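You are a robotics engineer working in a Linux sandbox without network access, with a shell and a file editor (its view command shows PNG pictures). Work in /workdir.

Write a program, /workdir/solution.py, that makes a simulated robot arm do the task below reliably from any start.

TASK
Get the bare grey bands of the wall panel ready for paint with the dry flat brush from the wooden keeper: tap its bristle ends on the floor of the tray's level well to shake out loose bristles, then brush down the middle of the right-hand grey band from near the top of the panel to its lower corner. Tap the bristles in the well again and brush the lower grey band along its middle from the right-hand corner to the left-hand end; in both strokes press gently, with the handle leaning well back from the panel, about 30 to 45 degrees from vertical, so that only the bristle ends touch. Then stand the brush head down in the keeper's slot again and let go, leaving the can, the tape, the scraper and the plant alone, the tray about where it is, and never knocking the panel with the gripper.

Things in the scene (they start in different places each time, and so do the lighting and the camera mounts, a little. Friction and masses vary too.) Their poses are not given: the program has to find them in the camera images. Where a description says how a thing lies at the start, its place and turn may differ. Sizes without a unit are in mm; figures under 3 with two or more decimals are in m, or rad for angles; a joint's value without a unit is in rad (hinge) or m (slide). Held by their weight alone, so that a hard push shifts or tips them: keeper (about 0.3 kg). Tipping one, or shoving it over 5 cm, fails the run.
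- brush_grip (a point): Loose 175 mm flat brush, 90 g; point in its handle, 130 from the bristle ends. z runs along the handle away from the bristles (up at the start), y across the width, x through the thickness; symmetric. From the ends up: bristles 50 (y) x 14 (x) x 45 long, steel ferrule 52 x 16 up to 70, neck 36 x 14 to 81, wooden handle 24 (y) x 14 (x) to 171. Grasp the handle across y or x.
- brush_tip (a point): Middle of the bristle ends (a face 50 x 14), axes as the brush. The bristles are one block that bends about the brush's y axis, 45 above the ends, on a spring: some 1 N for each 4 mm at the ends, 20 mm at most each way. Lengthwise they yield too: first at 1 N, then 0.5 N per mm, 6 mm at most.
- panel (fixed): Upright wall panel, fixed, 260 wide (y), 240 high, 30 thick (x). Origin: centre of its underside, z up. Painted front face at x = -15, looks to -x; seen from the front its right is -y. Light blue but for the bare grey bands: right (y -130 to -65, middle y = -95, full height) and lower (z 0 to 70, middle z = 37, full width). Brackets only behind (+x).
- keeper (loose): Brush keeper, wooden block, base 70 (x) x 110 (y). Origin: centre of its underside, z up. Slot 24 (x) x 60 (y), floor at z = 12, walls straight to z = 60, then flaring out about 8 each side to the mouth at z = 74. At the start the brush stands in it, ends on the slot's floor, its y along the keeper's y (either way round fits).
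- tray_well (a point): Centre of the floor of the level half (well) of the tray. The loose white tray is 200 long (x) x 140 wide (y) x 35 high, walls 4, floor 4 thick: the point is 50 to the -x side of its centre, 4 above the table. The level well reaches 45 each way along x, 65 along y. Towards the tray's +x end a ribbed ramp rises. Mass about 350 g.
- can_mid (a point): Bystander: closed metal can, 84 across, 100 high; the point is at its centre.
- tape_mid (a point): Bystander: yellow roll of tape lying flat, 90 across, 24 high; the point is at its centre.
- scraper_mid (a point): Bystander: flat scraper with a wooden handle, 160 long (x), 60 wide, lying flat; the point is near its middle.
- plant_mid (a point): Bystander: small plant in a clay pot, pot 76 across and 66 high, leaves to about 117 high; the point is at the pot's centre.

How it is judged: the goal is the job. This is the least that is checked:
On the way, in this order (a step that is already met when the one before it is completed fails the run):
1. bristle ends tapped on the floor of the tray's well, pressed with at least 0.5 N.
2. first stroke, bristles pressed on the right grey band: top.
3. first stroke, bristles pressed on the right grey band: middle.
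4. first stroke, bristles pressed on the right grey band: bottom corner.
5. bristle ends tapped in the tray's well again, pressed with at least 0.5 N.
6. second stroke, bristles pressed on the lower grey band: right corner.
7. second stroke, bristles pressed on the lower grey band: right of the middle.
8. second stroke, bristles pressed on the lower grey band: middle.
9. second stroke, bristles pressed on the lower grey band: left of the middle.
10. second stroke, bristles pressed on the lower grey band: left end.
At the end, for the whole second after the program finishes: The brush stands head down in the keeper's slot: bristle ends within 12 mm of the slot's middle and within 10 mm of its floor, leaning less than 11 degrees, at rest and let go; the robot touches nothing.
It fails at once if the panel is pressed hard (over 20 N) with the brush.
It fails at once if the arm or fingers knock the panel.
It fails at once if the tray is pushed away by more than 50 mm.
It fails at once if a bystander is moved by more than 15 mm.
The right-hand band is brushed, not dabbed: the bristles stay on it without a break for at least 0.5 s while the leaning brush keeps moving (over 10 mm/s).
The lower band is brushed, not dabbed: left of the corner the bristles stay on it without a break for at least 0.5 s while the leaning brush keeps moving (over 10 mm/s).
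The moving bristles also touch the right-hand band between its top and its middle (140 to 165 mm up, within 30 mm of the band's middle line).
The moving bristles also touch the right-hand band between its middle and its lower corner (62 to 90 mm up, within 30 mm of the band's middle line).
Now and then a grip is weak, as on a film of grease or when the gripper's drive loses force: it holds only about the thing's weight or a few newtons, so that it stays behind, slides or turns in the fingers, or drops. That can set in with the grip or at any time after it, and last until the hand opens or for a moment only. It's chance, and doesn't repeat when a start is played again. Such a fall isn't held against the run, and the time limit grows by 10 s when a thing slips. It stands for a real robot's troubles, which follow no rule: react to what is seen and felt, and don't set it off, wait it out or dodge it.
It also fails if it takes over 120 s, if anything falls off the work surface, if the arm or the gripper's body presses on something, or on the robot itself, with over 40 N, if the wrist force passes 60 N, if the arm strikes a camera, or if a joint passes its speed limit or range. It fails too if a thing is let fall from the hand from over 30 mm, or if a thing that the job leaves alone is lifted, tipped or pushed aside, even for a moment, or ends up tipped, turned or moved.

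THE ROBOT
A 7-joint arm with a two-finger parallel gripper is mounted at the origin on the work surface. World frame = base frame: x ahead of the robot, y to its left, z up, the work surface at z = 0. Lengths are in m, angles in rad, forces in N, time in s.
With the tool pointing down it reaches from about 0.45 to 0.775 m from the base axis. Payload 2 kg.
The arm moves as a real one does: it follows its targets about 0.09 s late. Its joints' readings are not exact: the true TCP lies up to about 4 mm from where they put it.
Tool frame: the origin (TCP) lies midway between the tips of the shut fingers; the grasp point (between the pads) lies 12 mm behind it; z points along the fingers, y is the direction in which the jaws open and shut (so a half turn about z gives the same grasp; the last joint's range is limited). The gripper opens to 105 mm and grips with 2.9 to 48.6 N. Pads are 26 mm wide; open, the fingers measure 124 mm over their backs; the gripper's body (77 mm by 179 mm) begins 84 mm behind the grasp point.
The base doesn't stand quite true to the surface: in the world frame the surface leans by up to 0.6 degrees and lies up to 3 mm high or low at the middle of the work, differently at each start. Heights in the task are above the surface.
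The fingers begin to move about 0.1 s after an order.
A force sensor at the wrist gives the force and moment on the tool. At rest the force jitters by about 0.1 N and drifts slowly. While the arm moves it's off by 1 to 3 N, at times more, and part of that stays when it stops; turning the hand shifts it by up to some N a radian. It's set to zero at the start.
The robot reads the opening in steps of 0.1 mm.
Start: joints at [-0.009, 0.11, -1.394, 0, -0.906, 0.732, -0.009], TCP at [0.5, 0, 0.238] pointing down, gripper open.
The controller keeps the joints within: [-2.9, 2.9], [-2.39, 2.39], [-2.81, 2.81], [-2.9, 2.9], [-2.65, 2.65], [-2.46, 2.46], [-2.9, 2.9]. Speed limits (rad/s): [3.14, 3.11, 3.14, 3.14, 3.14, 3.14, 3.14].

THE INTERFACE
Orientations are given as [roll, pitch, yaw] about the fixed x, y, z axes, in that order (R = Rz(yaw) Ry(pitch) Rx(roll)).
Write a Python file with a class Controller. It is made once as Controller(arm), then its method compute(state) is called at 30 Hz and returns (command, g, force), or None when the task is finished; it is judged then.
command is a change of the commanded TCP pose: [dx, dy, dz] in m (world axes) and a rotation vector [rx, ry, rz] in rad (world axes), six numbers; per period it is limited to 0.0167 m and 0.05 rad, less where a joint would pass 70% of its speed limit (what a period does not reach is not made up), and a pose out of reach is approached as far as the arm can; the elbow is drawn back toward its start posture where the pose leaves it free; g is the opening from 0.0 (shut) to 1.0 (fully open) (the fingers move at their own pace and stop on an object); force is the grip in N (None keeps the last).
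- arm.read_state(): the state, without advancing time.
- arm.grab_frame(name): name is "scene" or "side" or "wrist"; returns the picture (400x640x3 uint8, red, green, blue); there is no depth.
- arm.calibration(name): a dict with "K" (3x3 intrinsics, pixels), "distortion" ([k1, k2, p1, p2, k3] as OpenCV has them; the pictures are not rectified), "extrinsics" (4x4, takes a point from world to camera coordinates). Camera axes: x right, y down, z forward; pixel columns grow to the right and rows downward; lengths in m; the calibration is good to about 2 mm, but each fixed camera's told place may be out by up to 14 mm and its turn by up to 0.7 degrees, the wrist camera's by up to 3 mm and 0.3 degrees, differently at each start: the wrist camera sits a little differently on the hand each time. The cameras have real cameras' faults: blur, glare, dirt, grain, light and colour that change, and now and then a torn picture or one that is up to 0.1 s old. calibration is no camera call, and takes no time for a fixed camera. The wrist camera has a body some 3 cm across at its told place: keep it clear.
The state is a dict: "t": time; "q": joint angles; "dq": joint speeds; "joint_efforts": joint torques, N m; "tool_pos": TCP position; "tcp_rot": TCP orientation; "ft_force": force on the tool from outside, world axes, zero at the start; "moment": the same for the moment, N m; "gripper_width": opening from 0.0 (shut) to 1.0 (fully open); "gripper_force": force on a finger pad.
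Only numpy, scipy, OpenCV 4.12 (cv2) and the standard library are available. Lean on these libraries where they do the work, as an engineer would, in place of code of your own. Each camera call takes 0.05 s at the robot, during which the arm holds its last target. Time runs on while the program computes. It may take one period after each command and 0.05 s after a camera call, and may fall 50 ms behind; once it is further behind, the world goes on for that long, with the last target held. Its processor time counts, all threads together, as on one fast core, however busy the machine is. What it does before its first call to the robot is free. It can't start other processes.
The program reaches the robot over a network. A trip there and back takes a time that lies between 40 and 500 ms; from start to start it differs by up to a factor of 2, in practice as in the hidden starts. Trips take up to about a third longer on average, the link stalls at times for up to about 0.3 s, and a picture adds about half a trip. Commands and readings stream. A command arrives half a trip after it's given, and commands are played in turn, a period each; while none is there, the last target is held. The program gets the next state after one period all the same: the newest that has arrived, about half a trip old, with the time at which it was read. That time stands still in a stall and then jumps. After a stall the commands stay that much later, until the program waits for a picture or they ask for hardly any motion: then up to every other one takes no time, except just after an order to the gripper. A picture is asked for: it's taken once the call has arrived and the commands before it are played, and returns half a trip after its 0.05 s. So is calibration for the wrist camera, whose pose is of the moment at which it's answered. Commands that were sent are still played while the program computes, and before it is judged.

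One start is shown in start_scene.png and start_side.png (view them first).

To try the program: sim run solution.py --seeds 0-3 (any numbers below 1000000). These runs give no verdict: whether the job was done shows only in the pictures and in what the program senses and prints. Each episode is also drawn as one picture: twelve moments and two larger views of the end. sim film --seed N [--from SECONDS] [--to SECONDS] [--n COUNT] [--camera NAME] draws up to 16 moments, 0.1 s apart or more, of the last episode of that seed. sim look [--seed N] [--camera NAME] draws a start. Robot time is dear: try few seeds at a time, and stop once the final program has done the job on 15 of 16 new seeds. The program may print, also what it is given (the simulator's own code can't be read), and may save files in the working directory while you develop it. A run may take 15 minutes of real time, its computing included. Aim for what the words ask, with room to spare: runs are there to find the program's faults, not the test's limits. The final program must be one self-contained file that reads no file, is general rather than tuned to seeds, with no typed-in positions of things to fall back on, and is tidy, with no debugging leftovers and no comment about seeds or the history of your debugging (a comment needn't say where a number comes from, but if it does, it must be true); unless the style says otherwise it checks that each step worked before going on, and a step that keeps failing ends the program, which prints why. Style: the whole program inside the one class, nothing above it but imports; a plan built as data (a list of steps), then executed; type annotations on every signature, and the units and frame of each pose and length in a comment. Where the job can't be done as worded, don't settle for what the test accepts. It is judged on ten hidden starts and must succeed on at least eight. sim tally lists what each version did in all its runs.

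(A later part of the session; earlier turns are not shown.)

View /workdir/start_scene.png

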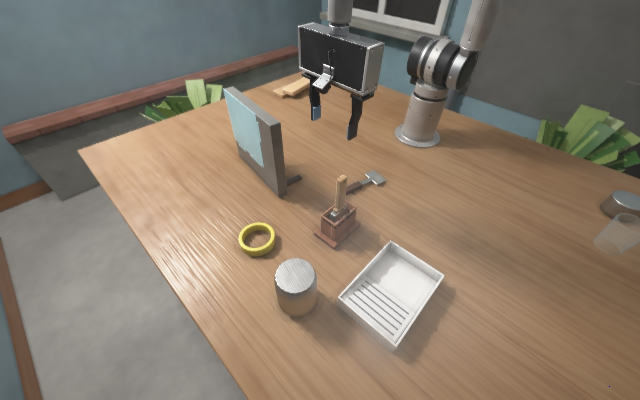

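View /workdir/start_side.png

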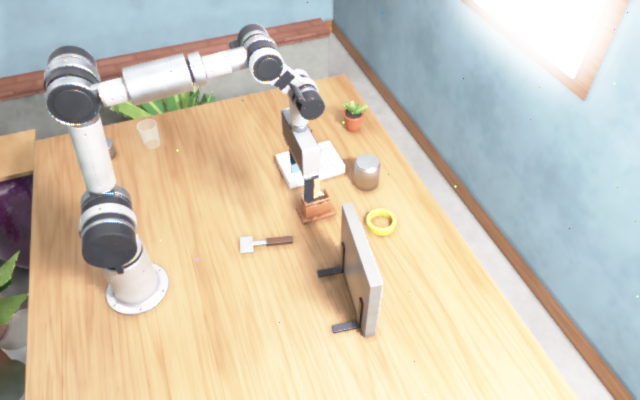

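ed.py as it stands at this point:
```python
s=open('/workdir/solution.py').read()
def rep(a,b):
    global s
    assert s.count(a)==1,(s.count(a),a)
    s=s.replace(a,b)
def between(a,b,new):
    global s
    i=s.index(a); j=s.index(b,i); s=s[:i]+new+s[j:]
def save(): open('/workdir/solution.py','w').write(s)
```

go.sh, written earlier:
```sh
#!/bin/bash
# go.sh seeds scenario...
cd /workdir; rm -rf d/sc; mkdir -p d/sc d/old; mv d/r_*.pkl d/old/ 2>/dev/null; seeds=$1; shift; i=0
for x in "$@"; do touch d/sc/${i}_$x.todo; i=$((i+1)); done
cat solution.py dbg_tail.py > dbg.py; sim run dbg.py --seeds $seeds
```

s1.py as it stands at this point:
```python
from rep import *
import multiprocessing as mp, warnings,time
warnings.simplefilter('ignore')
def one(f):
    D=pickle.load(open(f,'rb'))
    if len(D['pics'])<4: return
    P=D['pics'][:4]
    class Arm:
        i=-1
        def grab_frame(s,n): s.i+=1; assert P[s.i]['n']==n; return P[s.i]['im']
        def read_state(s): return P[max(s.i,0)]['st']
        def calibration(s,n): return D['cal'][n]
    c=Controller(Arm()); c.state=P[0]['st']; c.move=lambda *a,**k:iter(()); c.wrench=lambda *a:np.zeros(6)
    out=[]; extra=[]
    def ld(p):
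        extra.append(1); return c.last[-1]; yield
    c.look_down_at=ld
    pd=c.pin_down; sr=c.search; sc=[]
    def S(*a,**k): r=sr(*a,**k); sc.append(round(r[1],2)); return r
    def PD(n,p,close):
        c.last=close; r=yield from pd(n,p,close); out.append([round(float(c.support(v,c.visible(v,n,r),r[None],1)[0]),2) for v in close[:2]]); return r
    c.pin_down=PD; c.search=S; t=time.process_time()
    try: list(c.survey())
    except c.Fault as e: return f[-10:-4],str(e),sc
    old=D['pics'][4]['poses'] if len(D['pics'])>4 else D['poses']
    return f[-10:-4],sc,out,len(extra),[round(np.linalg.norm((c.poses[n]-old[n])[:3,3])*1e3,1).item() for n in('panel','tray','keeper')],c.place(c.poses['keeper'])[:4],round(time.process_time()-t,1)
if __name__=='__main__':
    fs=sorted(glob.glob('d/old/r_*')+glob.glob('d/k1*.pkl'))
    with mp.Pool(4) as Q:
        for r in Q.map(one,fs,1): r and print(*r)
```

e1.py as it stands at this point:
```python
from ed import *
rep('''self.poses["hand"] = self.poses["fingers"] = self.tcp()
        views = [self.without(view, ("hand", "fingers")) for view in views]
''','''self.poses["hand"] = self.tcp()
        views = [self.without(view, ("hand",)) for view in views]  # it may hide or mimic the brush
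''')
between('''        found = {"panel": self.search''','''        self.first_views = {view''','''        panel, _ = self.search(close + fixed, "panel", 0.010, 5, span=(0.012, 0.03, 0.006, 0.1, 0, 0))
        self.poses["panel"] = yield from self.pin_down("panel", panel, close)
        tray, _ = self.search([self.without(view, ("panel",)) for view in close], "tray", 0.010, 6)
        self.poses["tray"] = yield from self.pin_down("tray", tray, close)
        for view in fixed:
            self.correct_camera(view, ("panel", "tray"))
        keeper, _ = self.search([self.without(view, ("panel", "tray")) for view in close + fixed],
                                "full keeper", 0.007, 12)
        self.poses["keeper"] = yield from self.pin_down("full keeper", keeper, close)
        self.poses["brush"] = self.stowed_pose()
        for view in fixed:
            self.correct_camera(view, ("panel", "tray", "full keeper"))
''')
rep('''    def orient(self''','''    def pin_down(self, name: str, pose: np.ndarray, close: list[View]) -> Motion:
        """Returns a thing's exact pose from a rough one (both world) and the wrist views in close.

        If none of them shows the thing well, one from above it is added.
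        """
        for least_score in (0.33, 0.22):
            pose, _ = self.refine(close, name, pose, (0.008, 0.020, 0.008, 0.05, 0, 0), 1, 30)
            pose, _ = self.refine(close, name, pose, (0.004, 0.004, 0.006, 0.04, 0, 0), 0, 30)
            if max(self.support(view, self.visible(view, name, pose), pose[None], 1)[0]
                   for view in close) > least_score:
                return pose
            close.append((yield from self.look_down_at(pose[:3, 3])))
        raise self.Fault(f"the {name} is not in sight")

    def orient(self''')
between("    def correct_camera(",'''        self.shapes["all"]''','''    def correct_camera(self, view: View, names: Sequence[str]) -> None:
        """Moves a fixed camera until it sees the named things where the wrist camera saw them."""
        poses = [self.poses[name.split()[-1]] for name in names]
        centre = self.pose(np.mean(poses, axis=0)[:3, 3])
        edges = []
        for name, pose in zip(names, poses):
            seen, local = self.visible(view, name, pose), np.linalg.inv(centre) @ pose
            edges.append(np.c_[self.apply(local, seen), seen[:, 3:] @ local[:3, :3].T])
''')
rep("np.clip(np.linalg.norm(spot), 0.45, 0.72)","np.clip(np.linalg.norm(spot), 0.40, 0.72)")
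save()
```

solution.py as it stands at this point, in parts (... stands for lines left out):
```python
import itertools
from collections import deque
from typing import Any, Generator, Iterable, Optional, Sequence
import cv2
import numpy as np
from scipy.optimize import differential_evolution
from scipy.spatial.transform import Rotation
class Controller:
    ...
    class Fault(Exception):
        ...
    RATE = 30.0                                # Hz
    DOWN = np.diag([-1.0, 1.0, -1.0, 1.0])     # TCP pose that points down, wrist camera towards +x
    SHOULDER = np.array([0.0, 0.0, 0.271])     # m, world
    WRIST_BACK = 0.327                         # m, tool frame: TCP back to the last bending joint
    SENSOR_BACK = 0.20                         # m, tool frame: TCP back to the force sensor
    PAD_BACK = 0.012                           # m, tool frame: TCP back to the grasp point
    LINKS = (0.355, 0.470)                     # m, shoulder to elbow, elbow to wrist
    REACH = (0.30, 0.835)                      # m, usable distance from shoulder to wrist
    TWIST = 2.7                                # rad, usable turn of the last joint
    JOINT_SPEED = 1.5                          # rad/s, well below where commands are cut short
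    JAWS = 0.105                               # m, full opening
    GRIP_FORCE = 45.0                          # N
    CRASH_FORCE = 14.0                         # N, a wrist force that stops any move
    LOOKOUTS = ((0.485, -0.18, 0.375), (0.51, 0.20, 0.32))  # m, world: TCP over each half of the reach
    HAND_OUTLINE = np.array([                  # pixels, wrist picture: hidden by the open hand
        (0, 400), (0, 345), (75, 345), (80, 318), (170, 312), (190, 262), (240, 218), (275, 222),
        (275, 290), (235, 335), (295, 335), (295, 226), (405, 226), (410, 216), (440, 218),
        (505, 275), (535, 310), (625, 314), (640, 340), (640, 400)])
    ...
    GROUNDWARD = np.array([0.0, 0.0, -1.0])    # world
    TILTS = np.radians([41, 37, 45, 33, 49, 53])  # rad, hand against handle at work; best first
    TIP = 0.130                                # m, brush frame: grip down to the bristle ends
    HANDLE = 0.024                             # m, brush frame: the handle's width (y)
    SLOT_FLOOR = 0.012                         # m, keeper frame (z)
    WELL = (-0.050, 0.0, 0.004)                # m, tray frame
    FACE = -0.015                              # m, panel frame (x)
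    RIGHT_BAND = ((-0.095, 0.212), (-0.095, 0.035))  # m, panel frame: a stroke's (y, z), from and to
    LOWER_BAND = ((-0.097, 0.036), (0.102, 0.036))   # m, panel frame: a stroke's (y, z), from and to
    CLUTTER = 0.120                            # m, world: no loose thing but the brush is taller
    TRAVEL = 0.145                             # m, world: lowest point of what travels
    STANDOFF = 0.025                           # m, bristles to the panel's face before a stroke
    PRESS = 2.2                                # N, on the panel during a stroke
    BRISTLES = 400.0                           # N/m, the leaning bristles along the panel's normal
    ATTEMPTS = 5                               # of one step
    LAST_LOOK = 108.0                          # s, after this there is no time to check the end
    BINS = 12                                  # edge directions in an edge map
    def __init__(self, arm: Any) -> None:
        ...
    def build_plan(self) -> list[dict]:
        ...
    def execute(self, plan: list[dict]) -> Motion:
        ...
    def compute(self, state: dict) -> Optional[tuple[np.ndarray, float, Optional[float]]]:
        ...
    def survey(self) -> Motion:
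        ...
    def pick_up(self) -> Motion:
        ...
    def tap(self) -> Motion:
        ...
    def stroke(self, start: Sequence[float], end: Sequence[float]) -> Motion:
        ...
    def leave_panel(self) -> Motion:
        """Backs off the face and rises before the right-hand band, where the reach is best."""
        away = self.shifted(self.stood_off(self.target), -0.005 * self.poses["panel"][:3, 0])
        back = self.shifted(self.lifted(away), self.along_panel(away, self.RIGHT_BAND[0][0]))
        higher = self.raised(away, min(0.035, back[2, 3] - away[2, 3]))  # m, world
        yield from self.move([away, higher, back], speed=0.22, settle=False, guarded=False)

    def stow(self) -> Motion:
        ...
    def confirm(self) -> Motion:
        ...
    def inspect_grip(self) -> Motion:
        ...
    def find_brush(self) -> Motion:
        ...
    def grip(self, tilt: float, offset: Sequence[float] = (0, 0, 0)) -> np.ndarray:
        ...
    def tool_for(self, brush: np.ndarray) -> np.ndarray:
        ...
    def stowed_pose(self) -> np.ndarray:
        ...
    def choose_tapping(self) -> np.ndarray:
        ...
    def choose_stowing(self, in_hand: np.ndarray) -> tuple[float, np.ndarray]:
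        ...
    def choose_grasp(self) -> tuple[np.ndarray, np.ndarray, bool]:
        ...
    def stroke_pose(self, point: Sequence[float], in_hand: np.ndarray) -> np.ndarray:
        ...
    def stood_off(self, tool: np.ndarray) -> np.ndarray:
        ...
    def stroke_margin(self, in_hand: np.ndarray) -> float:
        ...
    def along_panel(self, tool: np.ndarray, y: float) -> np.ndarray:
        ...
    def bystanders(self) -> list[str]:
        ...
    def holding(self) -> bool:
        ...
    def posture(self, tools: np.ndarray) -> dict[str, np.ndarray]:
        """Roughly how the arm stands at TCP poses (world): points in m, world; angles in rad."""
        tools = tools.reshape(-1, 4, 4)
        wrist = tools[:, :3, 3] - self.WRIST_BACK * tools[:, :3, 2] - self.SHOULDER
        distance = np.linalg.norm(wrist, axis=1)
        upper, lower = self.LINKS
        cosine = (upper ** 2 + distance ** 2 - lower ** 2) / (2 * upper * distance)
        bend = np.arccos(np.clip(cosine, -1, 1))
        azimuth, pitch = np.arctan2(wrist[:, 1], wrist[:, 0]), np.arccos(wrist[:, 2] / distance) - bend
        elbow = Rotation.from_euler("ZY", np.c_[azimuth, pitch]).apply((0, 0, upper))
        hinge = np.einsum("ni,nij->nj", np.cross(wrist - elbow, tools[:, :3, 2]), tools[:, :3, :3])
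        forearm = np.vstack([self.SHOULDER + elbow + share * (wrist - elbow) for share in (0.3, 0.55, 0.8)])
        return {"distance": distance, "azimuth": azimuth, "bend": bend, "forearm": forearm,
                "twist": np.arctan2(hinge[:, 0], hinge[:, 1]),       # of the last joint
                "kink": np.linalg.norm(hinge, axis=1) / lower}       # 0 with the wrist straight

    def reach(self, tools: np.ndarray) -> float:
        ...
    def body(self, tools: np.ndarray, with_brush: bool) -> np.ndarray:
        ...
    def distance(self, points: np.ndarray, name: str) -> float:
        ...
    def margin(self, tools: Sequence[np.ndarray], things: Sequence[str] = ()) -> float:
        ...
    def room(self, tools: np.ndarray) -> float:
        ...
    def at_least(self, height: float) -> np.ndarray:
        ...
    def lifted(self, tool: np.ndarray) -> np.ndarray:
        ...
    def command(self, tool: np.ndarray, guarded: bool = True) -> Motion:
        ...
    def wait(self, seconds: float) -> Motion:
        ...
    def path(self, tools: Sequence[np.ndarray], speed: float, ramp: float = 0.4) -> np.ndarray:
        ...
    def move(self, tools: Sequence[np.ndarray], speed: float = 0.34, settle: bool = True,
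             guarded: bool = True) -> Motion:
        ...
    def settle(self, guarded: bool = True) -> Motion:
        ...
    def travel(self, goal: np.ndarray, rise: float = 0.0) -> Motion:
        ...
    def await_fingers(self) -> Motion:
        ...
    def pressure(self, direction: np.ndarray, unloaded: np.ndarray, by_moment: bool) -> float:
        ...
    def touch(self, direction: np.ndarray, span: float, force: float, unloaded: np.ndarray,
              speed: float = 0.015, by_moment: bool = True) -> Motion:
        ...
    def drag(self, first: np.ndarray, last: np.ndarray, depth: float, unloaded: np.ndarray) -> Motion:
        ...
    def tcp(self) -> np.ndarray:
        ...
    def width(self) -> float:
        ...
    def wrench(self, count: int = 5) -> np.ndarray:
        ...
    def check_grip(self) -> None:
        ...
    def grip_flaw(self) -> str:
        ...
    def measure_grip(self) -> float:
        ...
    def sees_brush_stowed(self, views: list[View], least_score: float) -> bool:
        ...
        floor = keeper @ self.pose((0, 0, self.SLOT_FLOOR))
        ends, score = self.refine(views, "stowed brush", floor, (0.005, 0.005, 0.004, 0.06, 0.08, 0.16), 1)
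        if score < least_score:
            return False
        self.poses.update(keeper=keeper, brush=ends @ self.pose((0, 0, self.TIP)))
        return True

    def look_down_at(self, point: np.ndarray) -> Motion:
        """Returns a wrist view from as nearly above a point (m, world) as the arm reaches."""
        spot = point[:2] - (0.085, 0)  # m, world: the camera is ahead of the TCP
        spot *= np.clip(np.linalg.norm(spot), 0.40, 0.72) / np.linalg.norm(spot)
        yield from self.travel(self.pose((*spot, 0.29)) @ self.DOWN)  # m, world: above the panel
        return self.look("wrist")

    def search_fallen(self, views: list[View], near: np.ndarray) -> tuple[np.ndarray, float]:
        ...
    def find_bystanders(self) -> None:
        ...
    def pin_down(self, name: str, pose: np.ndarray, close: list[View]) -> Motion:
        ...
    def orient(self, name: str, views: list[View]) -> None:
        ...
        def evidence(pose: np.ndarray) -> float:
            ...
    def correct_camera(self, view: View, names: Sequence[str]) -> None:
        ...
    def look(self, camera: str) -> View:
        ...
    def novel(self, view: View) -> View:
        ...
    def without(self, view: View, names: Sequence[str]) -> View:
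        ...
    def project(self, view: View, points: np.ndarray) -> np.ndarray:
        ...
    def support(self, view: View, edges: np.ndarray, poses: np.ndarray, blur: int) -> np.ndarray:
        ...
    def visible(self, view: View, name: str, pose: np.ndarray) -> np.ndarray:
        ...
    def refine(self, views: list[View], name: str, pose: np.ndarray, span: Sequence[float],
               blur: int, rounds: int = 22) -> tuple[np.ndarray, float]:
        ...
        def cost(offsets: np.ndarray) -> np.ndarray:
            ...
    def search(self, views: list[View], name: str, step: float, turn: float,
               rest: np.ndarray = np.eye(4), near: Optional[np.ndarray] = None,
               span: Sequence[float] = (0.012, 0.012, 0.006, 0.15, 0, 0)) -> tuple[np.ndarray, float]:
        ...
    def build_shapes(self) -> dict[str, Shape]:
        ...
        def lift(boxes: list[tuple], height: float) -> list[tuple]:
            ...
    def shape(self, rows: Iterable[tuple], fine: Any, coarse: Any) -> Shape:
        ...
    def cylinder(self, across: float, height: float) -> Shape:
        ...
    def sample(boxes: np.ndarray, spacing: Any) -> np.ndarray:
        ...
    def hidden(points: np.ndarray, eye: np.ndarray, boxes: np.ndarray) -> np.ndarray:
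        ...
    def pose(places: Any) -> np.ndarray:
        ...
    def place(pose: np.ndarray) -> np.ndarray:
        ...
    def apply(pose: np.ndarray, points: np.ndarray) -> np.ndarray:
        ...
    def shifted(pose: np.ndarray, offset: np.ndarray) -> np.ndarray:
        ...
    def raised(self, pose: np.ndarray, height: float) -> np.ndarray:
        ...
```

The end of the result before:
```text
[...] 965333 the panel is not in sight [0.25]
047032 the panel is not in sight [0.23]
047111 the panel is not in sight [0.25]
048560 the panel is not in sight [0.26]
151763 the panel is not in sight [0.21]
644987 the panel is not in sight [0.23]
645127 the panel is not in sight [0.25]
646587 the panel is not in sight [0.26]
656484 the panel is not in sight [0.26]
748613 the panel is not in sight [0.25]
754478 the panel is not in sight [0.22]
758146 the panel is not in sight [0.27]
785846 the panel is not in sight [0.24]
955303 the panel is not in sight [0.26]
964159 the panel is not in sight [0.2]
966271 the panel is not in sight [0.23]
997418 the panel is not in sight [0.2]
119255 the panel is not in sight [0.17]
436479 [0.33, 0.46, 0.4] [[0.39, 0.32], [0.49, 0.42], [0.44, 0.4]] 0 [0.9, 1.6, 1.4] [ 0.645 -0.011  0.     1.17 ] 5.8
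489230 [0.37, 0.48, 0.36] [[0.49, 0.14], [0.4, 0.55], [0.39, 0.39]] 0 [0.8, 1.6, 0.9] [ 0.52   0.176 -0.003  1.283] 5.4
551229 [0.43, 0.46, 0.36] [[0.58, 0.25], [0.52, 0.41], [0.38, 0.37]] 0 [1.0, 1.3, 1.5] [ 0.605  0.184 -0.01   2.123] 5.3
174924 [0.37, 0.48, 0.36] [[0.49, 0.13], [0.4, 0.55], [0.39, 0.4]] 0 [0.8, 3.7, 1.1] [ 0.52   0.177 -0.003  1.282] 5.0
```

```bash
cd /workdir && python - <<'E'
s=open('s1.py').read()
s=s.replace("def calibration(s,n): return D['cal'][n]","def calibration(s,n): return D['cal'][n] if n!='wrist' else dict(D['cams'][n],extrinsics=D['cams'][n]['extrinsics']@np.linalg.inv(c.tcp()))")
open('s1.py','w').write(s)
E
OMP_NUM_THREADS=1 python s1.py
```

```text
d/k102 [0.41, 0.47, 0.3] [[0.63, 0.21], [0.53, 0.39], [0.34, 0.07]] 0 [0.0, 0.0, 273.6] [ 0.402  0.343 -0.008  1.252] 5.0
d/k106 [0.4, 0.42, 0.4] [[0.55, 0.23], [0.44, 0.39], [0.43, 0.42]] 0 [0.0, 0.0, 0.2] [0.508 0.148 0.001 1.277] 5.3
409886 [0.33, 0.43, 0.3] [[0.49, 0.32], [0.39, 0.46], [0.37, 0.34]] 0 [0.0, 0.0, 0.2] [0.55  0.171 0.005 1.414] 4.6
414654 [0.41, 0.54, 0.42] [[0.55, 0.21], [0.53, 0.54], [0.46, 0.27]] 0 [0.0, 0.0, 0.3] [ 0.408  0.266 -0.004  1.116] 5.2
427342 [0.37, 0.53, 0.37] [[0.56, 0.2], [0.5, 0.56], [0.37, 0.4]] 0 [0.0, 0.0, 0.1] [ 0.568  0.015 -0.002  1.486] 4.0
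436468 [0.33, 0.54, 0.37] [[0.53, 0.25], [0.5, 0.57], [0.2, 0.39]] 0 [0.0, 0.0, 0.4] [ 0.541  0.38  -0.001  1.124] 4.3
793308 [0.34, 0.38, 0.36] [[0.56, 0.18], [0.34, 0.42], [0.31, 0.37]] 0 [0.0, 0.0, 0.1] [ 0.472 -0.023 -0.006  1.099] 4.1
809566 [0.32, 0.54, 0.41] [[0.52, 0.16], [0.54, 0.54], [0.44, 0.39]] 0 [0.0, 0.0, 0.1] [ 0.609  0.086 -0.002  1.896] 4.1
824490 [0.35, 0.43, 0.28] [[0.45, 0.25], [0.46, 0.4], [0.34, 0.34]] 0 [0.0, 0.0, 0.2] [0.666 0.043 0.001 1.401] 4.2
858438 [0.41, 0.53, 0.42] [[0.55, 0.21], [0.53, 0.54], [0.46, 0.28]] 0 [0.0, 0.0, 0.2] [ 0.408  0.266 -0.004  1.121] 4.4
508936 [0.34, 0.38, 0.36] [[0.56, 0.18], [0.33, 0.42], [0.32, 0.37]] 0 [0.0, 0.0, 0.2] [ 0.472 -0.023 -0.006  1.098] 4.3
596535 [0.34, 0.43, 0.28] [[0.46, 0.25], [0.46, 0.39], [0.34, 0.34]] 0 [0.0, 0.0, 0.1] [0.666 0.043 0.002 1.405] 4.4
606512 [0.32, 0.54, 0.41] [[0.52, 0.16], [0.54, 0.54], [0.44, 0.4]] 0 [0.0, 0.0, 0.0] [ 0.61   0.085 -0.002  1.892] 4.2
614599 [0.41, 0.54, 0.42] [[0.55, 0.21], [0.53, 0.54], [0.46, 0.28]] 0 [0.0, 0.0, 0.2] [ 0.408  0.266 -0.004  1.122] 4.6
941151 [0.33, 0.43, 0.34] [[0.22, 0.17], [0.49, 0.42], [0.46, 0.26]] 1 [1.1, 0.3, 0.2] [ 0.456  0.107 -0.     2.137] 4.5
941591 [0.31, 0.41, 0.37] [[0.61, 0.18], [0.42, 0.39], [0.41, 0.43]] 0 [0.0, 0.0, 0.3] [ 0.585  0.038 -0.     1.194] 4.3
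951426 [0.35, 0.52, 0.4] [[0.56, 0.23], [0.49, 0.55], [0.44, 0.41]] 0 [0.0, 0.0, 0.5] [ 0.55   0.131 -0.005  1.976] 4.4
965333 [0.32, 0.56, 0.39] [[0.58, 0.16], [0.52, 0.59], [0.42, 0.42]] 0 [0.0, 0.0, 0.2] [0.498 0.134 0.001 1.187] 4.6
047032 [0.38, 0.42, 0.41] [[0.53, 0.18], [0.45, 0.39], [0.32, 0.35]] 0 [0.0, 0.0, 0.3] [0.456 0.382 0.001 1.138] 3.6
047111 [0.36, 0.52, 0.38] [[0.47, 0.19], [0.49, 0.56], [0.34, 0.41]] 0 [0.0, 0.0, 0.1] [ 0.493 -0.068 -0.003  1.668] 3.3
048560 [0.39, 0.54, 0.33] [[0.4, 0.23], [0.53, 0.55], [0.43, 0.12]] 0 [0.0, 0.0, 0.4] [ 0.416  0.222 -0.001  1.67 ] 4.5
151763 [0.34, 0.56, 0.42] [[0.51, 0.16], [0.54, 0.56], [0.42, 0.4]] 0 [0.0, 0.0, 0.3] [ 0.513  0.258 -0.001  1.267] 4.7
644987 [0.4, 0.37, 0.43] [[0.49, 0.22], [0.4, 0.34], [0.43, 0.38]] 0 [0.0, 0.0, 0.3] [ 0.534  0.045 -0.001  1.783] 3.8
645127 [0.33, 0.53, 0.41] [[0.54, 0.18], [0.53, 0.52], [0.42, 0.41]] 0 [0.0, 0.0, 0.0] [ 0.663  0.006 -0.001  1.487] 4.2
646587 [0.42, 0.47, 0.33] [[0.51, 0.16], [0.41, 0.53], [0.3, 0.3]] 1 [0.0, 0.0, 0.4] [ 0.473  0.204 -0.003  1.173] 3.8
656484 [0.38, 0.42, 0.32] [[0.51, 0.26], [0.5, 0.33], [0.43, 0.22]] 0 [0.0, 0.0, 0.2] [ 0.446  0.08  -0.005  1.886] 4.4
748613 [0.38, 0.44, 0.38] [[0.45, 0.27], [0.35, 0.53], [0.43, 0.38]] 0 [0.0, 0.0, 0.1] [ 0.536  0.19  -0.001  2.039] 4.2
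754478 [0.29, 0.5, 0.4] [[0.44, 0.13], [0.51, 0.49], [0.37, 0.34]] 0 [0.0, 0.0, 0.4] [ 0.61   0.083 -0.004  1.849] 3.8
758146 [0.37, 0.49, 0.42] [[0.58, 0.24], [0.55, 0.43], [0.43, 0.45]] 0 [0.0, 0.0, 0.0] [ 0.547  0.028 -0.002  1.552] 4.1
785846 [0.39, 0.52, 0.38] [[0.47, 0.2], [0.47, 0.56], [0.42, 0.34]] 0 [0.0, 0.0, 0.2] [ 0.467 -0.019 -0.004  1.49 ] 4.1
955303 [0.41, 0.48, 0.42] [[0.58, 0.19], [0.43, 0.53], [0.43, 0.39]] 0 [0.0, 0.0, 0.2] [0.612 0.153 0.    1.703] 4.2
964159 [0.36, 0.43, 0.42] [[0.58, 0.2], [0.35, 0.5], [0.39, 0.43]] 0 [0.0, 0.0, 0.3] [0.599 0.018 0.001 1.773] 4.2
966271 [0.36, 0.52, 0.38] [[0.57, 0.21], [0.48, 0.56], [0.46, 0.44]] 0 [0.0, 0.0, 1.9] [ 0.501  0.141 -0.002  1.433] 4.8
997418 [0.32, 0.39, 0.34] [[0.38, 0.17], [0.41, 0.36], [0.37, 0.38]] 0 [0.0, 0.0, 0.3] [0.503 0.163 0.    1.971] 5.6
119255 [0.26, 0.47, 0.35] [[0.45, 0.12], [0.41, 0.53], [0.36, 0.41]] 0 [0.0, 0.0, 0.2] [ 0.539  0.011 -0.001  1.719] 5.0
436479 [0.33, 0.46, 0.4] [[0.39, 0.32], [0.49, 0.42], [0.44, 0.4]] 0 [0.0, 0.0, 0.1] [ 0.645 -0.012  0.     1.166] 5.4
489230 [0.36, 0.48, 0.36] [[0.49, 0.13], [0.4, 0.55], [0.39, 0.39]] 0 [0.0, 0.0, 0.1] [ 0.521  0.176 -0.002  1.283] 5.0
551229 [0.43, 0.46, 0.36] [[0.58, 0.25], [0.52, 0.41], [0.38, 0.37]] 0 [0.0, 0.3, 0.1] [ 0.606  0.182 -0.009  2.124] 4.0
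174924 [0.36, 0.47, 0.36] [[0.49, 0.13], [0.4, 0.52], [0.39, 0.39]] 0 [0.0, 0.0, 0.2] [ 0.521  0.176 -0.002  1.283] 4.7
```

```bash
cd /workdir && cat > e1.py <<'E'
from ed import *
between('''    def pin_down(''','''    def orient(self''','''    def pin_down(self, name: str, pose: np.ndarray, close: list[View]) -> Motion:
        """Makes a thing's rough pose (world) exact with the wrist views in close.

        If they show the thing poorly, one from above it is added to them.
        """
        for last_try in (False, True):
            pose, _ = self.refine(close, name, pose, (0.008, 0.020, 0.008, 0.05, 0, 0), 1, 30)
            pose, _ = self.refine(close, name, pose, (0.004, 0.004, 0.006, 0.04, 0, 0), 0, 30)
            self.poses[name.split()[-1]] = pose
            scores = [self.support(view, self.visible(view, name, pose), pose[None], 1)[0]
                      for view in close]
            if (max(scores) > 0.22) if last_try else (sum(scores) > 0.55):
                return
            if not last_try:
                close.append((yield from self.look_down_at(pose[:3, 3], 0.34)))
        raise self.Fault(f"the {name} is not in sight")

''')
for n in("panel","tray","keeper"): rep('self.poses["%s"] = yield from'%n,'yield from')
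rep('''    def look_down_at(self, point: np.ndarray) -> Motion:
        """Returns a wrist view from as nearly above a point (m, world) as the arm reaches."""
''','''    def look_down_at(self, point: np.ndarray, height: float = 0.29) -> Motion:
        """Returns a wrist view from as nearly above a point (m, world) as the arm reaches.

        height: of the TCP (m, world); it must clear the panel's top.
        """
''')
rep("self.pose((*spot, 0.29)) @ self.DOWN)  # m, world: above the panel","self.pose((*spot, height)) @ self.DOWN)")
save()
E
python e1.py; rm d/stop; ./go.sh 102,106
```

```text
seed 102: ran (75.33 s, 5.39 s of it while the program computed)
  peaks (forces smoothed over 0.04 s; joint_speed as a share of its limit): {'wrist_N': 2.87, 'joint_speed': 0.57}
  printed:
          11.1 {'panel': array([ 0.552, -0.255, -0.006,  3.   ]), 'tray': array([ 0.507,  0.158, -0.006, -0.093]), 'keeper': array([ 0.401,  0.343, -0.008,  1.249])} [0.42, 0.5, 0.56, 0.53, 0.2, 0.25, 0.5, 0.41]
     11.1 s  done: survey the table
          11.1 grasp True [ 0.404  0.35   0.125  1.249  0.    -0.716] [ 0.008 -0.    -0.009 -0.     0.    -0.716]
          19.1 grip same [0.27, 0.27, 0.27, 0.27, 0.27] [4.8 1.8 1.1] 3.6
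     19.1 s  done: take the brush
          21.8 grip same [0.28, 0.28, 0.29, 0.29, 0.27] [ 6.4 -2.9  4.1] 1.6
          25.6 touch 14.8
     25.7 s  done: tap in the well
          30.3 grip same [0.25, 0.26, 0.25, 0.26, 0.24] [2.6 0.8 4.4] 0.7
          34.2 touch 21.5
          38.1 drag F [1.615 2.147 2.529] depth 10.7 11.3 lean [39.0, 39.0] reach 0.072
     39.2 s  done: brush the right-hand band
          43.5 grip same [0.35, 0.34, 0.35, 0.33, 0.35] [0.8 2.1 0.5] 0.8
          47.3 touch 15.8
     47.5 s  done: tap in the well again
          51.7 grip same [0.21, 0.21, 0.22, 0.21, 0.21] [ 4.6 -4.3  5. ] 3.9
          55.1 touch 12.3
          59.4 drag F [1.82  1.989 2.358] depth 10.7 12.6 lean [39.0, 39.0] reach 0.086
     61.0 s  done: brush the lower band
          65.2 grip same [0.27, 0.27, 0.27, 0.27, 0.27] [ 3.7  0.  -2. ] 3.0
          69.3 touch None
     70.0 s  done: put the brush back
          72.7 stowed True [0.37, 0.31, 0.37] [ 4.5 -3.8  9.7] [-1.2 -1.1 -1.1]
     72.7 s  done: see that it stands
    /workdir/d/r_1799222048306.pkl qmax [0.87 0.83 2.2  0.84 0.98 1.19 1.69] hand-panel mm 33 weak 0
seed 106: ran (71.23 s, 4.7 s of it while the program computed)
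  peaks (forces smoothed over 0.04 s; joint_speed as a share of its limit): {'wrist_N': 3.3, 'joint_speed': 0.54}
  printed:
          4.9 {'panel': array([ 0.58 , -0.252, -0.001,  3.073]), 'tray': array([ 0.44 ,  0.346,  0.002, -0.319]), 'keeper': array([0.508, 0.148, 0.001, 1.275])} [0.38, 0.43, 0.52, 0.5, 0.39, 0.47, 0.42]
      4.9 s  done: survey the table
          4.9 grasp True [ 0.511  0.156  0.134  1.275  0.    -0.716] [ 0.008 -0.    -0.009 -0.     0.    -0.716]
          15.8 grip same [0.22, 0.22, 0.22, 0.22, 0.22] [ 1.4 -2.   0.4] -0.2
     15.8 s  done: take the brush
          20.2 grip same [0.39, 0.38, 0.39, 0.38, 0.37] [ 2.8  4.4 -0.1] 3.3
          23.2 touch 12.6
     23.4 s  done: tap in the well
          28.6 grip same [0.25, 0.25, 0.25, 0.25, 0.23] [-2.9  0.8 -0.4] -0.2
          31.2 touch 14.9
          35.2 drag F [1.767 2.343 2.571] depth 4.2 3.1 lean [39.0, 39.0] reach 0.053
     36.2 s  done: brush the right-hand band
          40.4 grip same [0.38, 0.38, 0.38, 0.38, 0.37] [ 2.3  1.8 -0.7] 1.2
          44.1 touch 12.2
     44.3 s  done: tap in the well again
          48.6 grip same [0.2, 0.19, 0.19, 0.2, 0.19] [-3.8  1.5 -2.1] 0.8
          52.1 touch 11.2
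          56.4 drag F [1.719 2.158 2.451] depth 3.1 3.6 lean [39.0, 39.0] reach 0.059
     58.0 s  done: brush the lower band
          61.8 grip same [0.23, 0.22, 0.22, 0.22, 0.23] [-1.1  0.2 -3.2] -0.9
          65.6 touch None
     66.4 s  done: put the brush back
          68.8 stowed True [0.42, 0.34, 0.46] [3.  1.  8.5] [ 3.4 -0.  -1.5]
     68.8 s  done: see that it stands
    /workdir/d/r_1799222033447.pkl qmax [1.21 0.96 2.04 0.83 0.95 1.29 1.82] hand-panel mm 41 weak 0
seed 102 drawn, picture: /workdir/pics/film_65_102.png
seed 106 drawn, picture: /workdir/pics/film_65_106.png
2 run
```

```bash
cd /workdir && cat > e1.py <<'E'
from ed import *
rep("""        forearm = np.vstack([self.SHOULDER + elbow + share * (wrist - elbow) for share in (0.3, 0.55, 0.8)])
""","""        forearm = self.SHOULDER + np.vstack([elbow + part * (wrist - elbow) for part in (0.3, 0.55, 0.8)])
""")
rep("-0.005 * self.poses[\"panel\"][:3, 0])\n","-0.005 * self.poses[\"panel\"][:3, 0])  # m\n")
save()
E
python e1.py; sed -n 144,176p solution.py; grep -n -i -e seed -e debug -e 'open(' solution.py; sim run solution.py --seeds 110-117 | grep -v drawn
```

```text
    def survey(self) -> Motion:
        """Finds the panel, the tray and the keeper, and corrects the fixed cameras against them."""
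        high = self.at_least(0.35)  # m, world: well above the panel
        right, left = (self.pose((*spot, 0, 0, -0.07)) @ self.DOWN for spot in self.LOOKOUTS)
        yield from self.move([high, right], guarded=False)
        self.force_zero = self.wrench()[:3]  # the sensor may have been zeroed with a finger touching
        self.cameras = {name: dict(self.arm.calibration(name)) for name in ("scene", "side", "wrist")}
        self.state = self.arm.read_state()
        self.cameras["wrist"]["extrinsics"] = self.cameras["wrist"]["extrinsics"] @ self.tcp()
        close = [self.look("wrist")]
        yield from self.move([left])
        close.append(self.look("wrist"))
        fixed = [self.look("scene"), self.look("side")]

        panel, _ = self.search(close + fixed, "panel", 0.010, 5, span=(0.012, 0.03, 0.006, 0.1, 0, 0))
        yield from self.pin_down("panel", panel, close)
        tray, _ = self.search([self.without(view, ("panel",)) for view in close], "tray", 0.010, 6)
        yield from self.pin_down("tray", tray, close)
        for view in fixed:
            self.correct_camera(view, ("panel", "tray"))
        keeper, _ = self.search([self.without(view, ("panel", "tray")) for view in close + fixed],
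                                "full keeper", 0.007, 12)
        yield from self.pin_down("full keeper", keeper, close)
        self.poses["brush"] = self.stowed_pose()
        for view in fixed:
            self.correct_camera(view, ("panel", "tray", "full keeper"))
        self.first_views = {view["camera"]: view for view in fixed}
        self.first_views.update(right=close[0], left=close[1])
        self.orient("panel", close + fixed)
        self.orient("tray", close + fixed)
        self.status = "stowed"

    def pick_up(self) -> Motion:
seed 110: ran (60.83 s, 2.92 s of it while the program computed)
  peaks (forces smoothed over 0.04 s; joint_speed as a share of its limit): {'wrist_N': 3.19, 'joint_speed': 0.48}
  printed:
      4.5 s  done: survey the table
     13.5 s  done: take the brush
     19.1 s  done: tap in the well
     30.4 s  done: brush the right-hand band
     36.9 s  done: tap in the well again
     49.4 s  done: brush the lower band
     56.2 s  done: put the brush back
     58.6 s  done: see that it stands
seed 111: ran (58.75 s, 3.84 s of it while the program computed)
  peaks (forces smoothed over 0.04 s; joint_speed as a share of its limit): {'wrist_N': 2.59, 'joint_speed': 0.51}
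  printed:
      4.3 s  done: survey the table
     13.8 s  done: take the brush
     19.4 s  done: tap in the well
     30.1 s  done: brush the right-hand band
     35.8 s  done: tap in the well again
     47.5 s  done: brush the lower band
     54.2 s  done: put the brush back
     56.7 s  done: see that it stands
seed 112: ran (70.67 s, 4.28 s of it while the program computed)
  peaks (forces smoothed over 0.04 s; joint_speed as a share of its limit): {'wrist_N': 4.04, 'joint_speed': 0.52}
  printed:
      4.7 s  done: survey the table
     16.5 s  done: take the brush
     23.0 s  done: tap in the well
     37.0 s  done: brush the right-hand band
     44.5 s  done: tap in the well again
     57.6 s  done: brush the lower band
     65.6 s  done: put the brush back
     68.3 s  done: see that it stands
seed 113: ran (89.63 s, 3.99 s of it while the program computed)
  peaks (forces smoothed over 0.04 s; joint_speed as a share of its limit): {'wrist_N': 2.73, 'joint_speed': 0.6}
  printed:
      5.0 s  done: survey the table
     15.4 s  take the brush: the grip has gone weak
     25.4 s  take the brush: the grip has gone weak
     35.6 s  done: take the brush
     42.7 s  done: tap in the well
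     54.8 s  done: brush the right-hand band
     62.7 s  done: tap in the well again
     75.7 s  done: brush the lower band
     84.5 s  done: put the brush back
     87.1 s  done: see that it stands
seed 114: ran (65.21 s, 2.96 s of it while the program computed)
  peaks (forces smoothed over 0.04 s; joint_speed as a share of its limit): {'wrist_N': 2.73, 'joint_speed': 0.49}
  printed:
      4.6 s  done: survey the table
     14.2 s  done: take the brush
     21.1 s  done: tap in the well
     32.8 s  done: brush the right-hand band
     39.7 s  done: tap in the well again
     52.4 s  done: brush the lower band
     60.3 s  done: put the brush back
     62.8 s  done: see that it stands
seed 115: ran (89.76 s, 3.75 s of it while the program computed)
  peaks (forces smoothed over 0.04 s; joint_speed as a share of its limit): {'wrist_N': 3.39, 'joint_speed': 0.64}
  printed:
      5.1 s  done: survey the table
     15.2 s  take the brush: the grip has gone weak
     25.5 s  take the brush: the grip has gone weak
     35.8 s  done: take the brush
     42.6 s  done: tap in the well
     55.3 s  done: brush the right-hand band
     62.8 s  done: tap in the well again
     75.9 s  done: brush the lower band
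     84.3 s  done: put the brush back
     87.0 s  done: see that it stands
seed 116: ran (61.39 s, 3.82 s of it while the program computed)
  peaks (forces smoothed over 0.04 s; joint_speed as a share of its limit): {'wrist_N': 2.66, 'joint_speed': 0.61}
  printed:
      4.3 s  done: survey the table
     14.4 s  done: take the brush
     20.2 s  done: tap in the well
     31.3 s  done: brush the right-hand band
     37.2 s  done: tap in the well again
     49.1 s  done: brush the lower band
     56.4 s  done: put the brush back
     59.2 s  done: see that it stands
seed 117: ran (64.31 s, 3.25 s of it while the program computed)
  peaks (forces smoothed over 0.04 s; joint_speed as a share of its limit): {'wrist_N': 3.1, 'joint_speed': 0.49}
  printed:
      4.2 s  done: survey the table
     13.3 s  done: take the brush
     19.4 s  done: tap in the well
     32.0 s  done: brush the right-hand band
     38.6 s  done: tap in the well again
     52.8 s  done: brush the lower band
     60.0 s  done: put the brush back
     62.2 s  done: see that it stands
8 run
```

```bash
cd /workdir && sim run solution.py --seeds 118-125; sim tally | tail -5
```

```text
seed 118: ran (70.32 s, 6.0 s of it while the program computed)
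  peaks (forces smoothed over 0.04 s; joint_speed as a share of its limit): {'wrist_N': 3.57, 'joint_speed': 0.51}
  printed:
      4.8 s  done: survey the table
     16.7 s  done: take the brush
     24.7 s  done: tap in the well
     37.3 s  done: brush the right-hand band
     44.7 s  done: tap in the well again
     58.1 s  done: brush the lower band
     65.0 s  done: put the brush back
     68.0 s  done: see that it stands
seed 119: ran (68.19 s, 5.62 s of it while the program computed)
  peaks (forces smoothed over 0.04 s; joint_speed as a share of its limit): {'wrist_N': 2.76, 'joint_speed': 0.53}
  printed:
      4.5 s  done: survey the table
     15.6 s  done: take the brush
     23.2 s  done: tap in the well
     35.5 s  done: brush the right-hand band
     42.5 s  done: tap in the well again
     55.6 s  done: brush the lower band
     63.6 s  done: put the brush back
     66.0 s  done: see that it stands
seed 120: ran (62.94 s, 5.11 s of it while the program computed)
  peaks (forces smoothed over 0.04 s; joint_speed as a share of its limit): {'wrist_N': 5.8, 'joint_speed': 0.49}
  printed:
      4.5 s  done: survey the table
     15.3 s  done: take the brush
     20.8 s  done: tap in the well
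     33.0 s  done: brush the right-hand band
     39.3 s  done: tap in the well again
     51.5 s  done: brush the lower band
     58.6 s  done: put the brush back
     60.9 s  done: see that it stands
seed 121: ran (65.43 s, 4.47 s of it while the program computed)
  peaks (forces smoothed over 0.04 s; joint_speed as a share of its limit): {'wrist_N': 2.55, 'joint_speed': 0.49}
  printed:
      4.7 s  done: survey the table
     15.1 s  done: take the brush
     21.6 s  done: tap in the well
     33.5 s  done: brush the right-hand band
     40.4 s  done: tap in the well again
     53.2 s  done: brush the lower band
     60.7 s  done: put the brush back
     63.2 s  done: see that it stands
seed 122: ran (72.92 s, 4.9 s of it while the program computed)
  peaks (forces smoothed over 0.04 s; joint_speed as a share of its limit): {'wrist_N': 3.52, 'joint_speed': 0.5}
  printed:
     11.0 s  done: survey the table
     18.4 s  done: take the brush
     26.3 s  done: tap in the well
     38.1 s  done: brush the right-hand band
     46.0 s  done: tap in the well again
     59.4 s  done: brush the lower band
     67.6 s  done: put the brush back
     70.3 s  done: see that it stands
seed 123: ran (62.08 s, 3.46 s of it while the program computed)
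  peaks (forces smoothed over 0.04 s; joint_speed as a share of its limit): {'wrist_N': 2.76, 'joint_speed': 0.51}
  printed:
      4.5 s  done: survey the table
     14.3 s  done: take the brush
     20.1 s  done: tap in the well
     31.1 s  done: brush the right-hand band
     37.2 s  done: tap in the well again
     49.6 s  done: brush the lower band
     57.0 s  done: put the brush back
     59.9 s  done: see that it stands
seed 124: ran (68.46 s, 4.66 s of it while the program computed)
  peaks (forces smoothed over 0.04 s; joint_speed as a share of its limit): {'wrist_N': 2.78, 'joint_speed': 0.54}
  printed:
      4.8 s  done: survey the table
     15.9 s  done: take the brush
     22.5 s  done: tap in the well
     34.7 s  done: brush the right-hand band
     42.0 s  done: tap in the well again
     55.4 s  done: brush the lower band
     63.5 s  done: put the brush back
     65.9 s  done: see that it stands
seed 125: ran (65.81 s, 4.92 s of it while the program computed)
  peaks (forces smoothed over 0.04 s; joint_speed as a share of its limit): {'wrist_N': 2.83, 'joint_speed': 0.63}
  printed:
      4.9 s  done: survey the table
     15.4 s  done: take the brush
     21.3 s  done: tap in the well
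     33.6 s  done: brush the right-hand band
     40.5 s  done: tap in the well again
     53.4 s  done: brush the lower band
     61.2 s  done: put the brush back
     63.6 s  done: see that it stands
seed 118 drawn, picture: /workdir/pics/film_81_118.png
seed 119 drawn, picture: /workdir/pics/film_81_119.png
seed 120 drawn, picture: /workdir/pics/film_81_120.png
seed 121 drawn, picture: /workdir/pics/film_81_121.png
seed 122 drawn, picture: /workdir/pics/film_81_122.png
seed 123 drawn, picture: /workdir/pics/film_81_123.png
seed 124 drawn, picture: /workdir/pics/film_81_124.png
seed 125 drawn, picture: /workdir/pics/film_81_125.png
8 run
version 12, dbg.py: 1 runs, on seeds 46; peak wrist force 3 N, highest fall 0 mm, largest shift of a thing to be left alone 0 mm
version 13, solution.py: 8 runs, on seeds 100-107; peak wrist force 3 N, highest fall 0 mm, largest shift of a thing to be left alone 0 mm
version 14, dbg.py: 2 runs, on seeds 102,106; peak wrist force 3 N, highest fall 0 mm, largest shift of a thing to be left alone 0 mm
version 15, dbg.py: 2 runs, on seeds 102,106; peak wrist force 3 N, highest fall 0 mm, largest shift of a thing to be left alone 0 mm
version 16, solution.py as it stands: 16 runs, on seeds 110-125; peak wrist force 6 N, highest fall 1 mm, largest shift of a thing to be left alone 0 mm
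```

```bash
cd /workdir && python - <<'E'
import cv2,glob,numpy as np,os
T=[]
for s in range(110,126):
    im=cv2.imread(max(glob.glob(f'pics/film_*_{s}.png'),key=os.path.getmtime))
    t=im[720:1020,150:450].copy(); t=np.hstack([t,cv2.resize(im[760:980,780:1000],(300,300))]); cv2.putText(t,str(s),(5,20),0,.7,(0,255,255),2); T.append(t)
T+=[T[0]*0]*2
cv2.imwrite('m.png',np.vstack([np.hstack(T[i:i+3]) for i in range(0,18,3)]))
E
sim film --seed 120 --from 26 --to 51 --n 16 --camera scene
```

View /workdir/m.png

```text
picture: /workdir/pics/part_5_120.png
```

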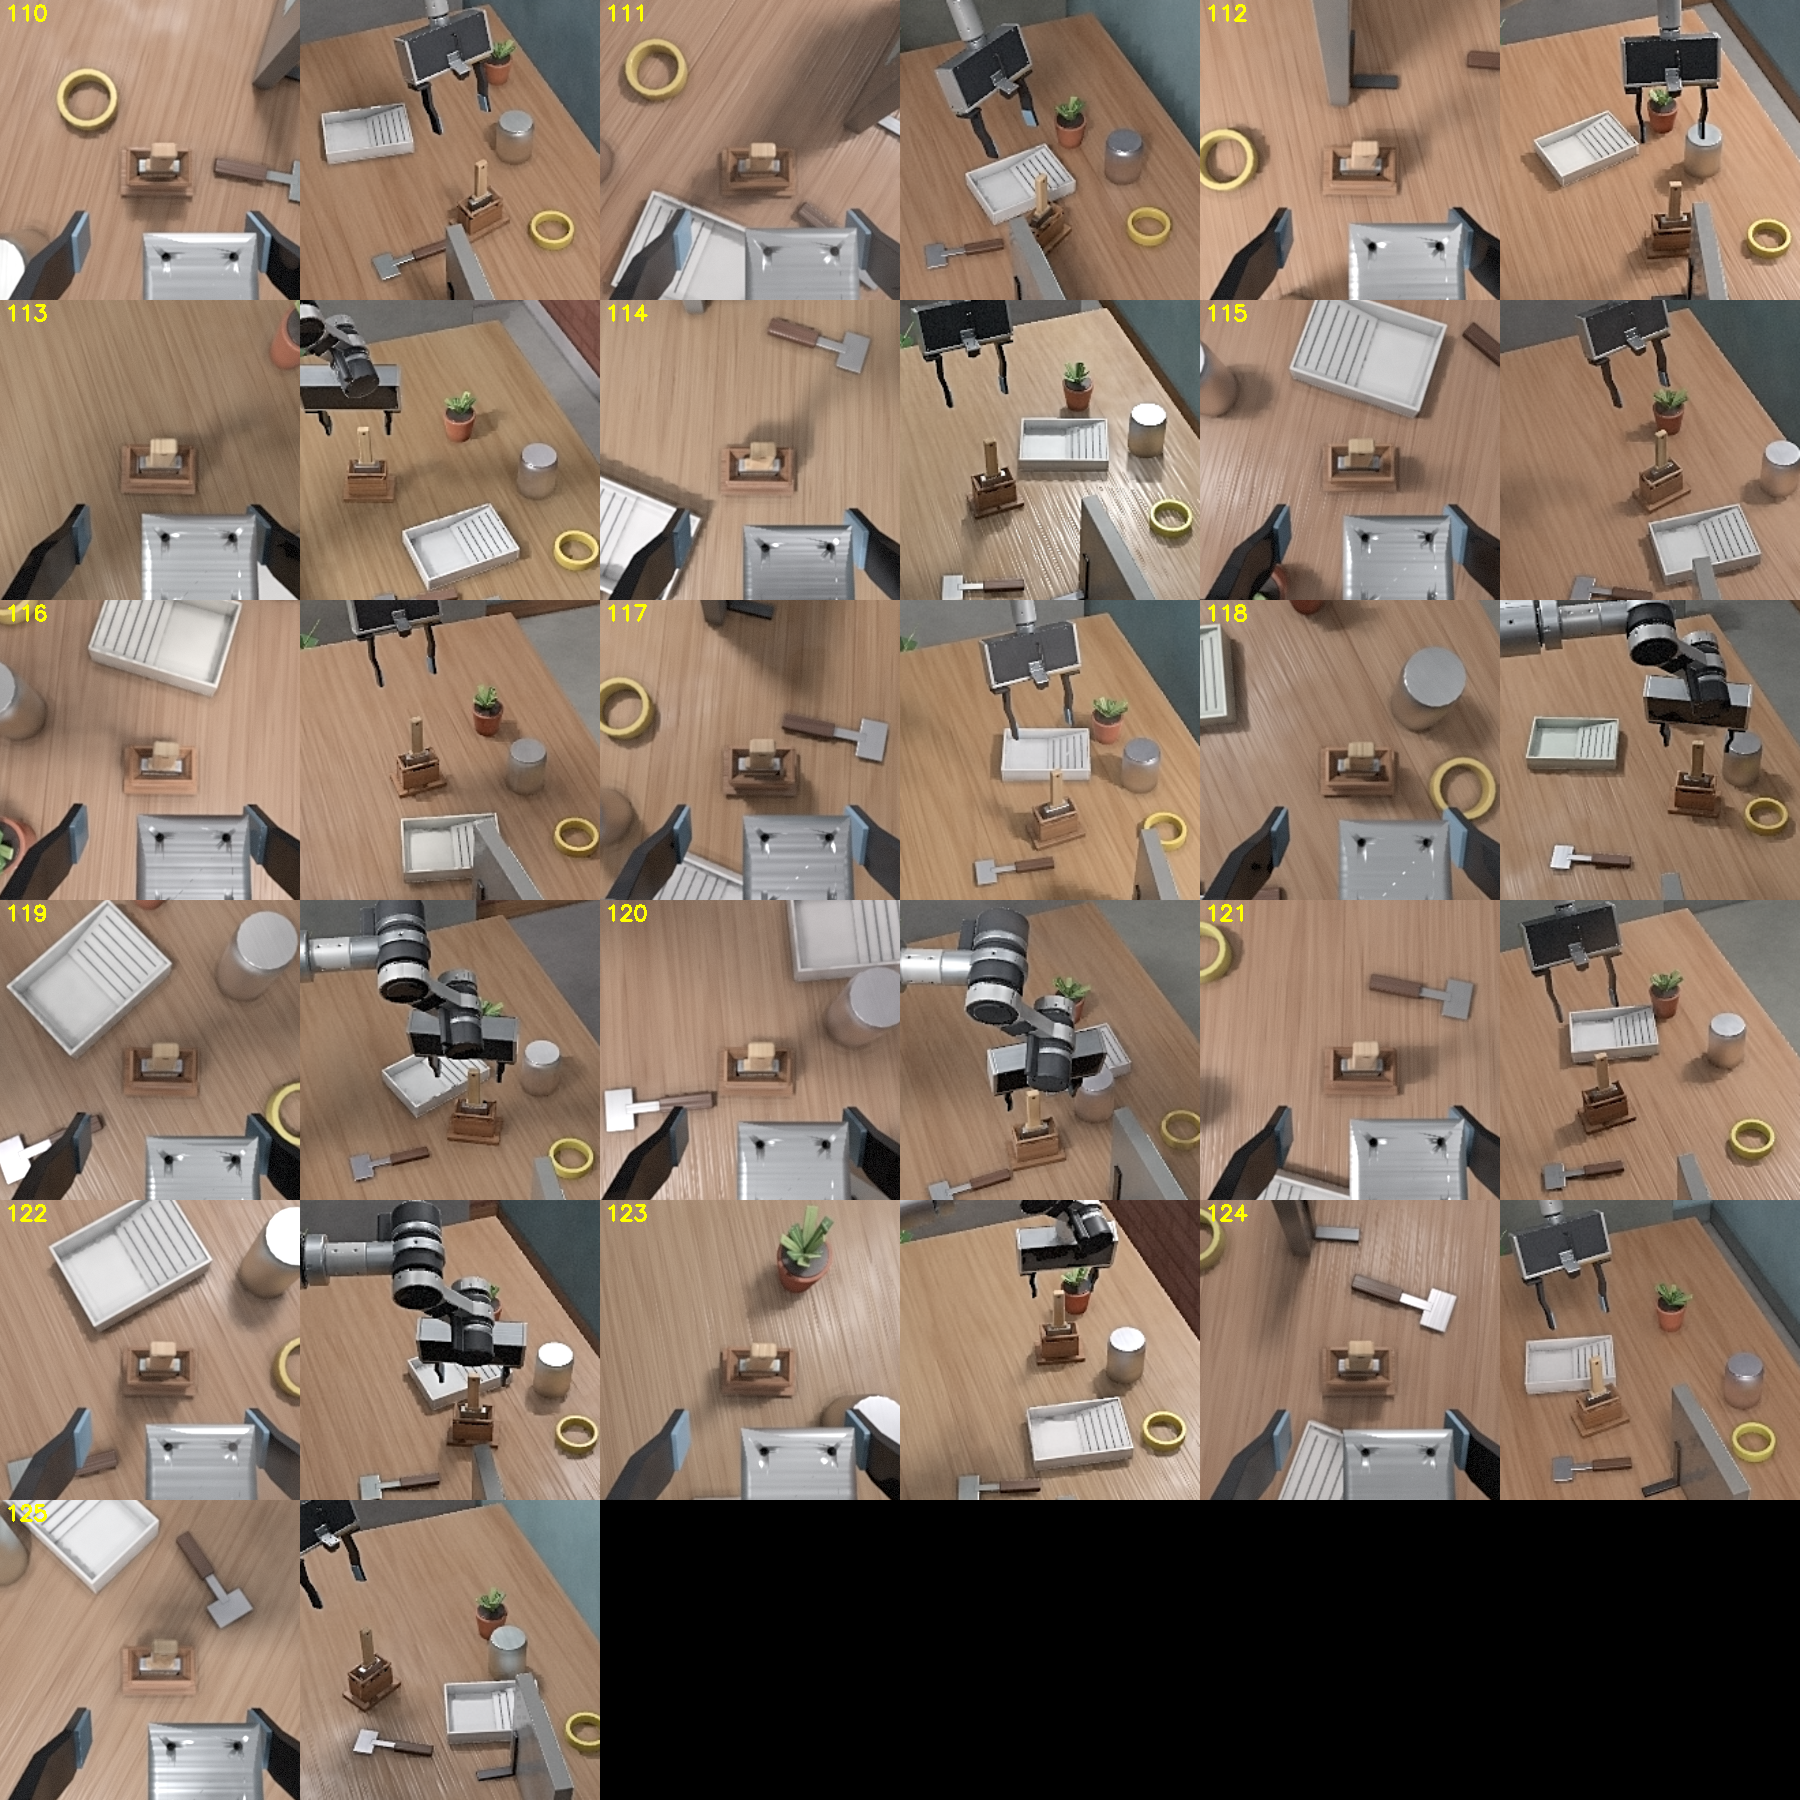

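View /workdir/pics/part_5_120.png

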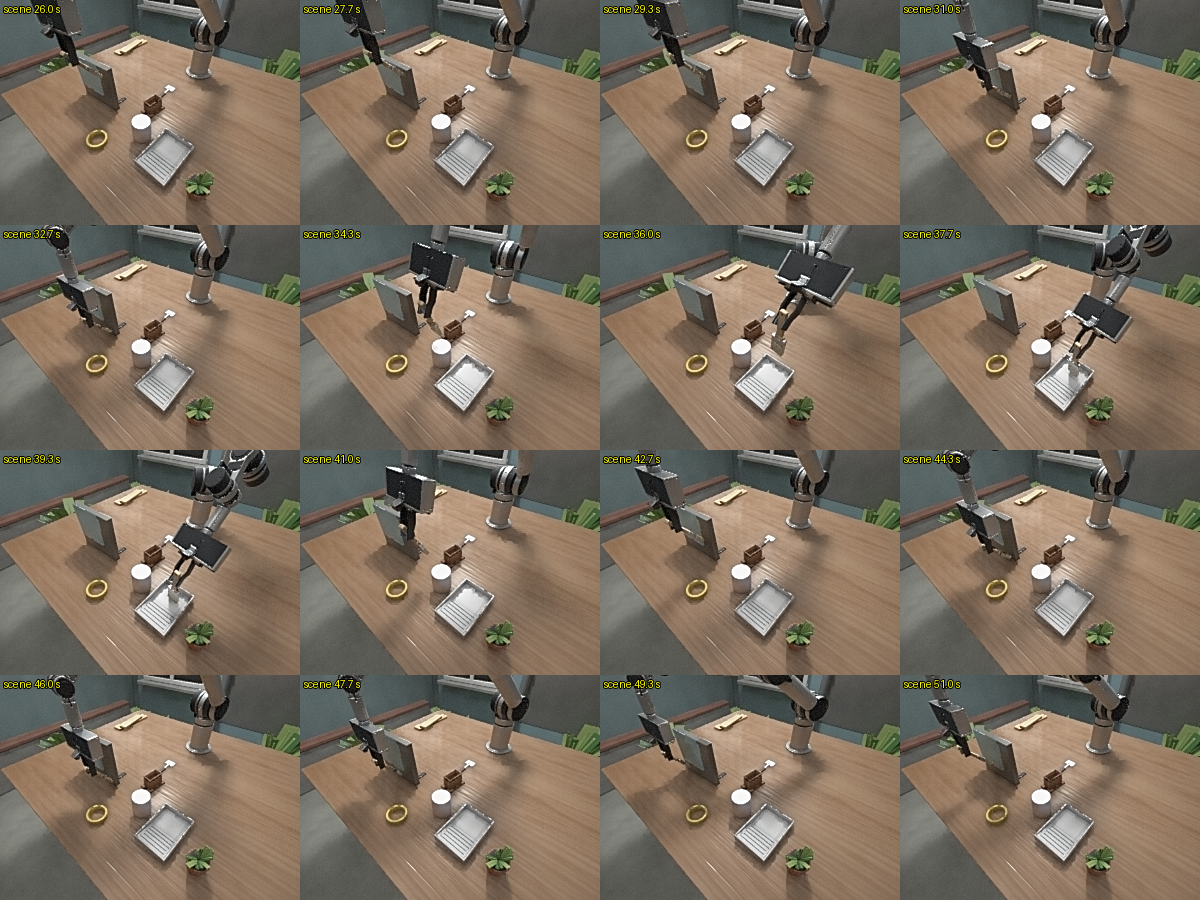

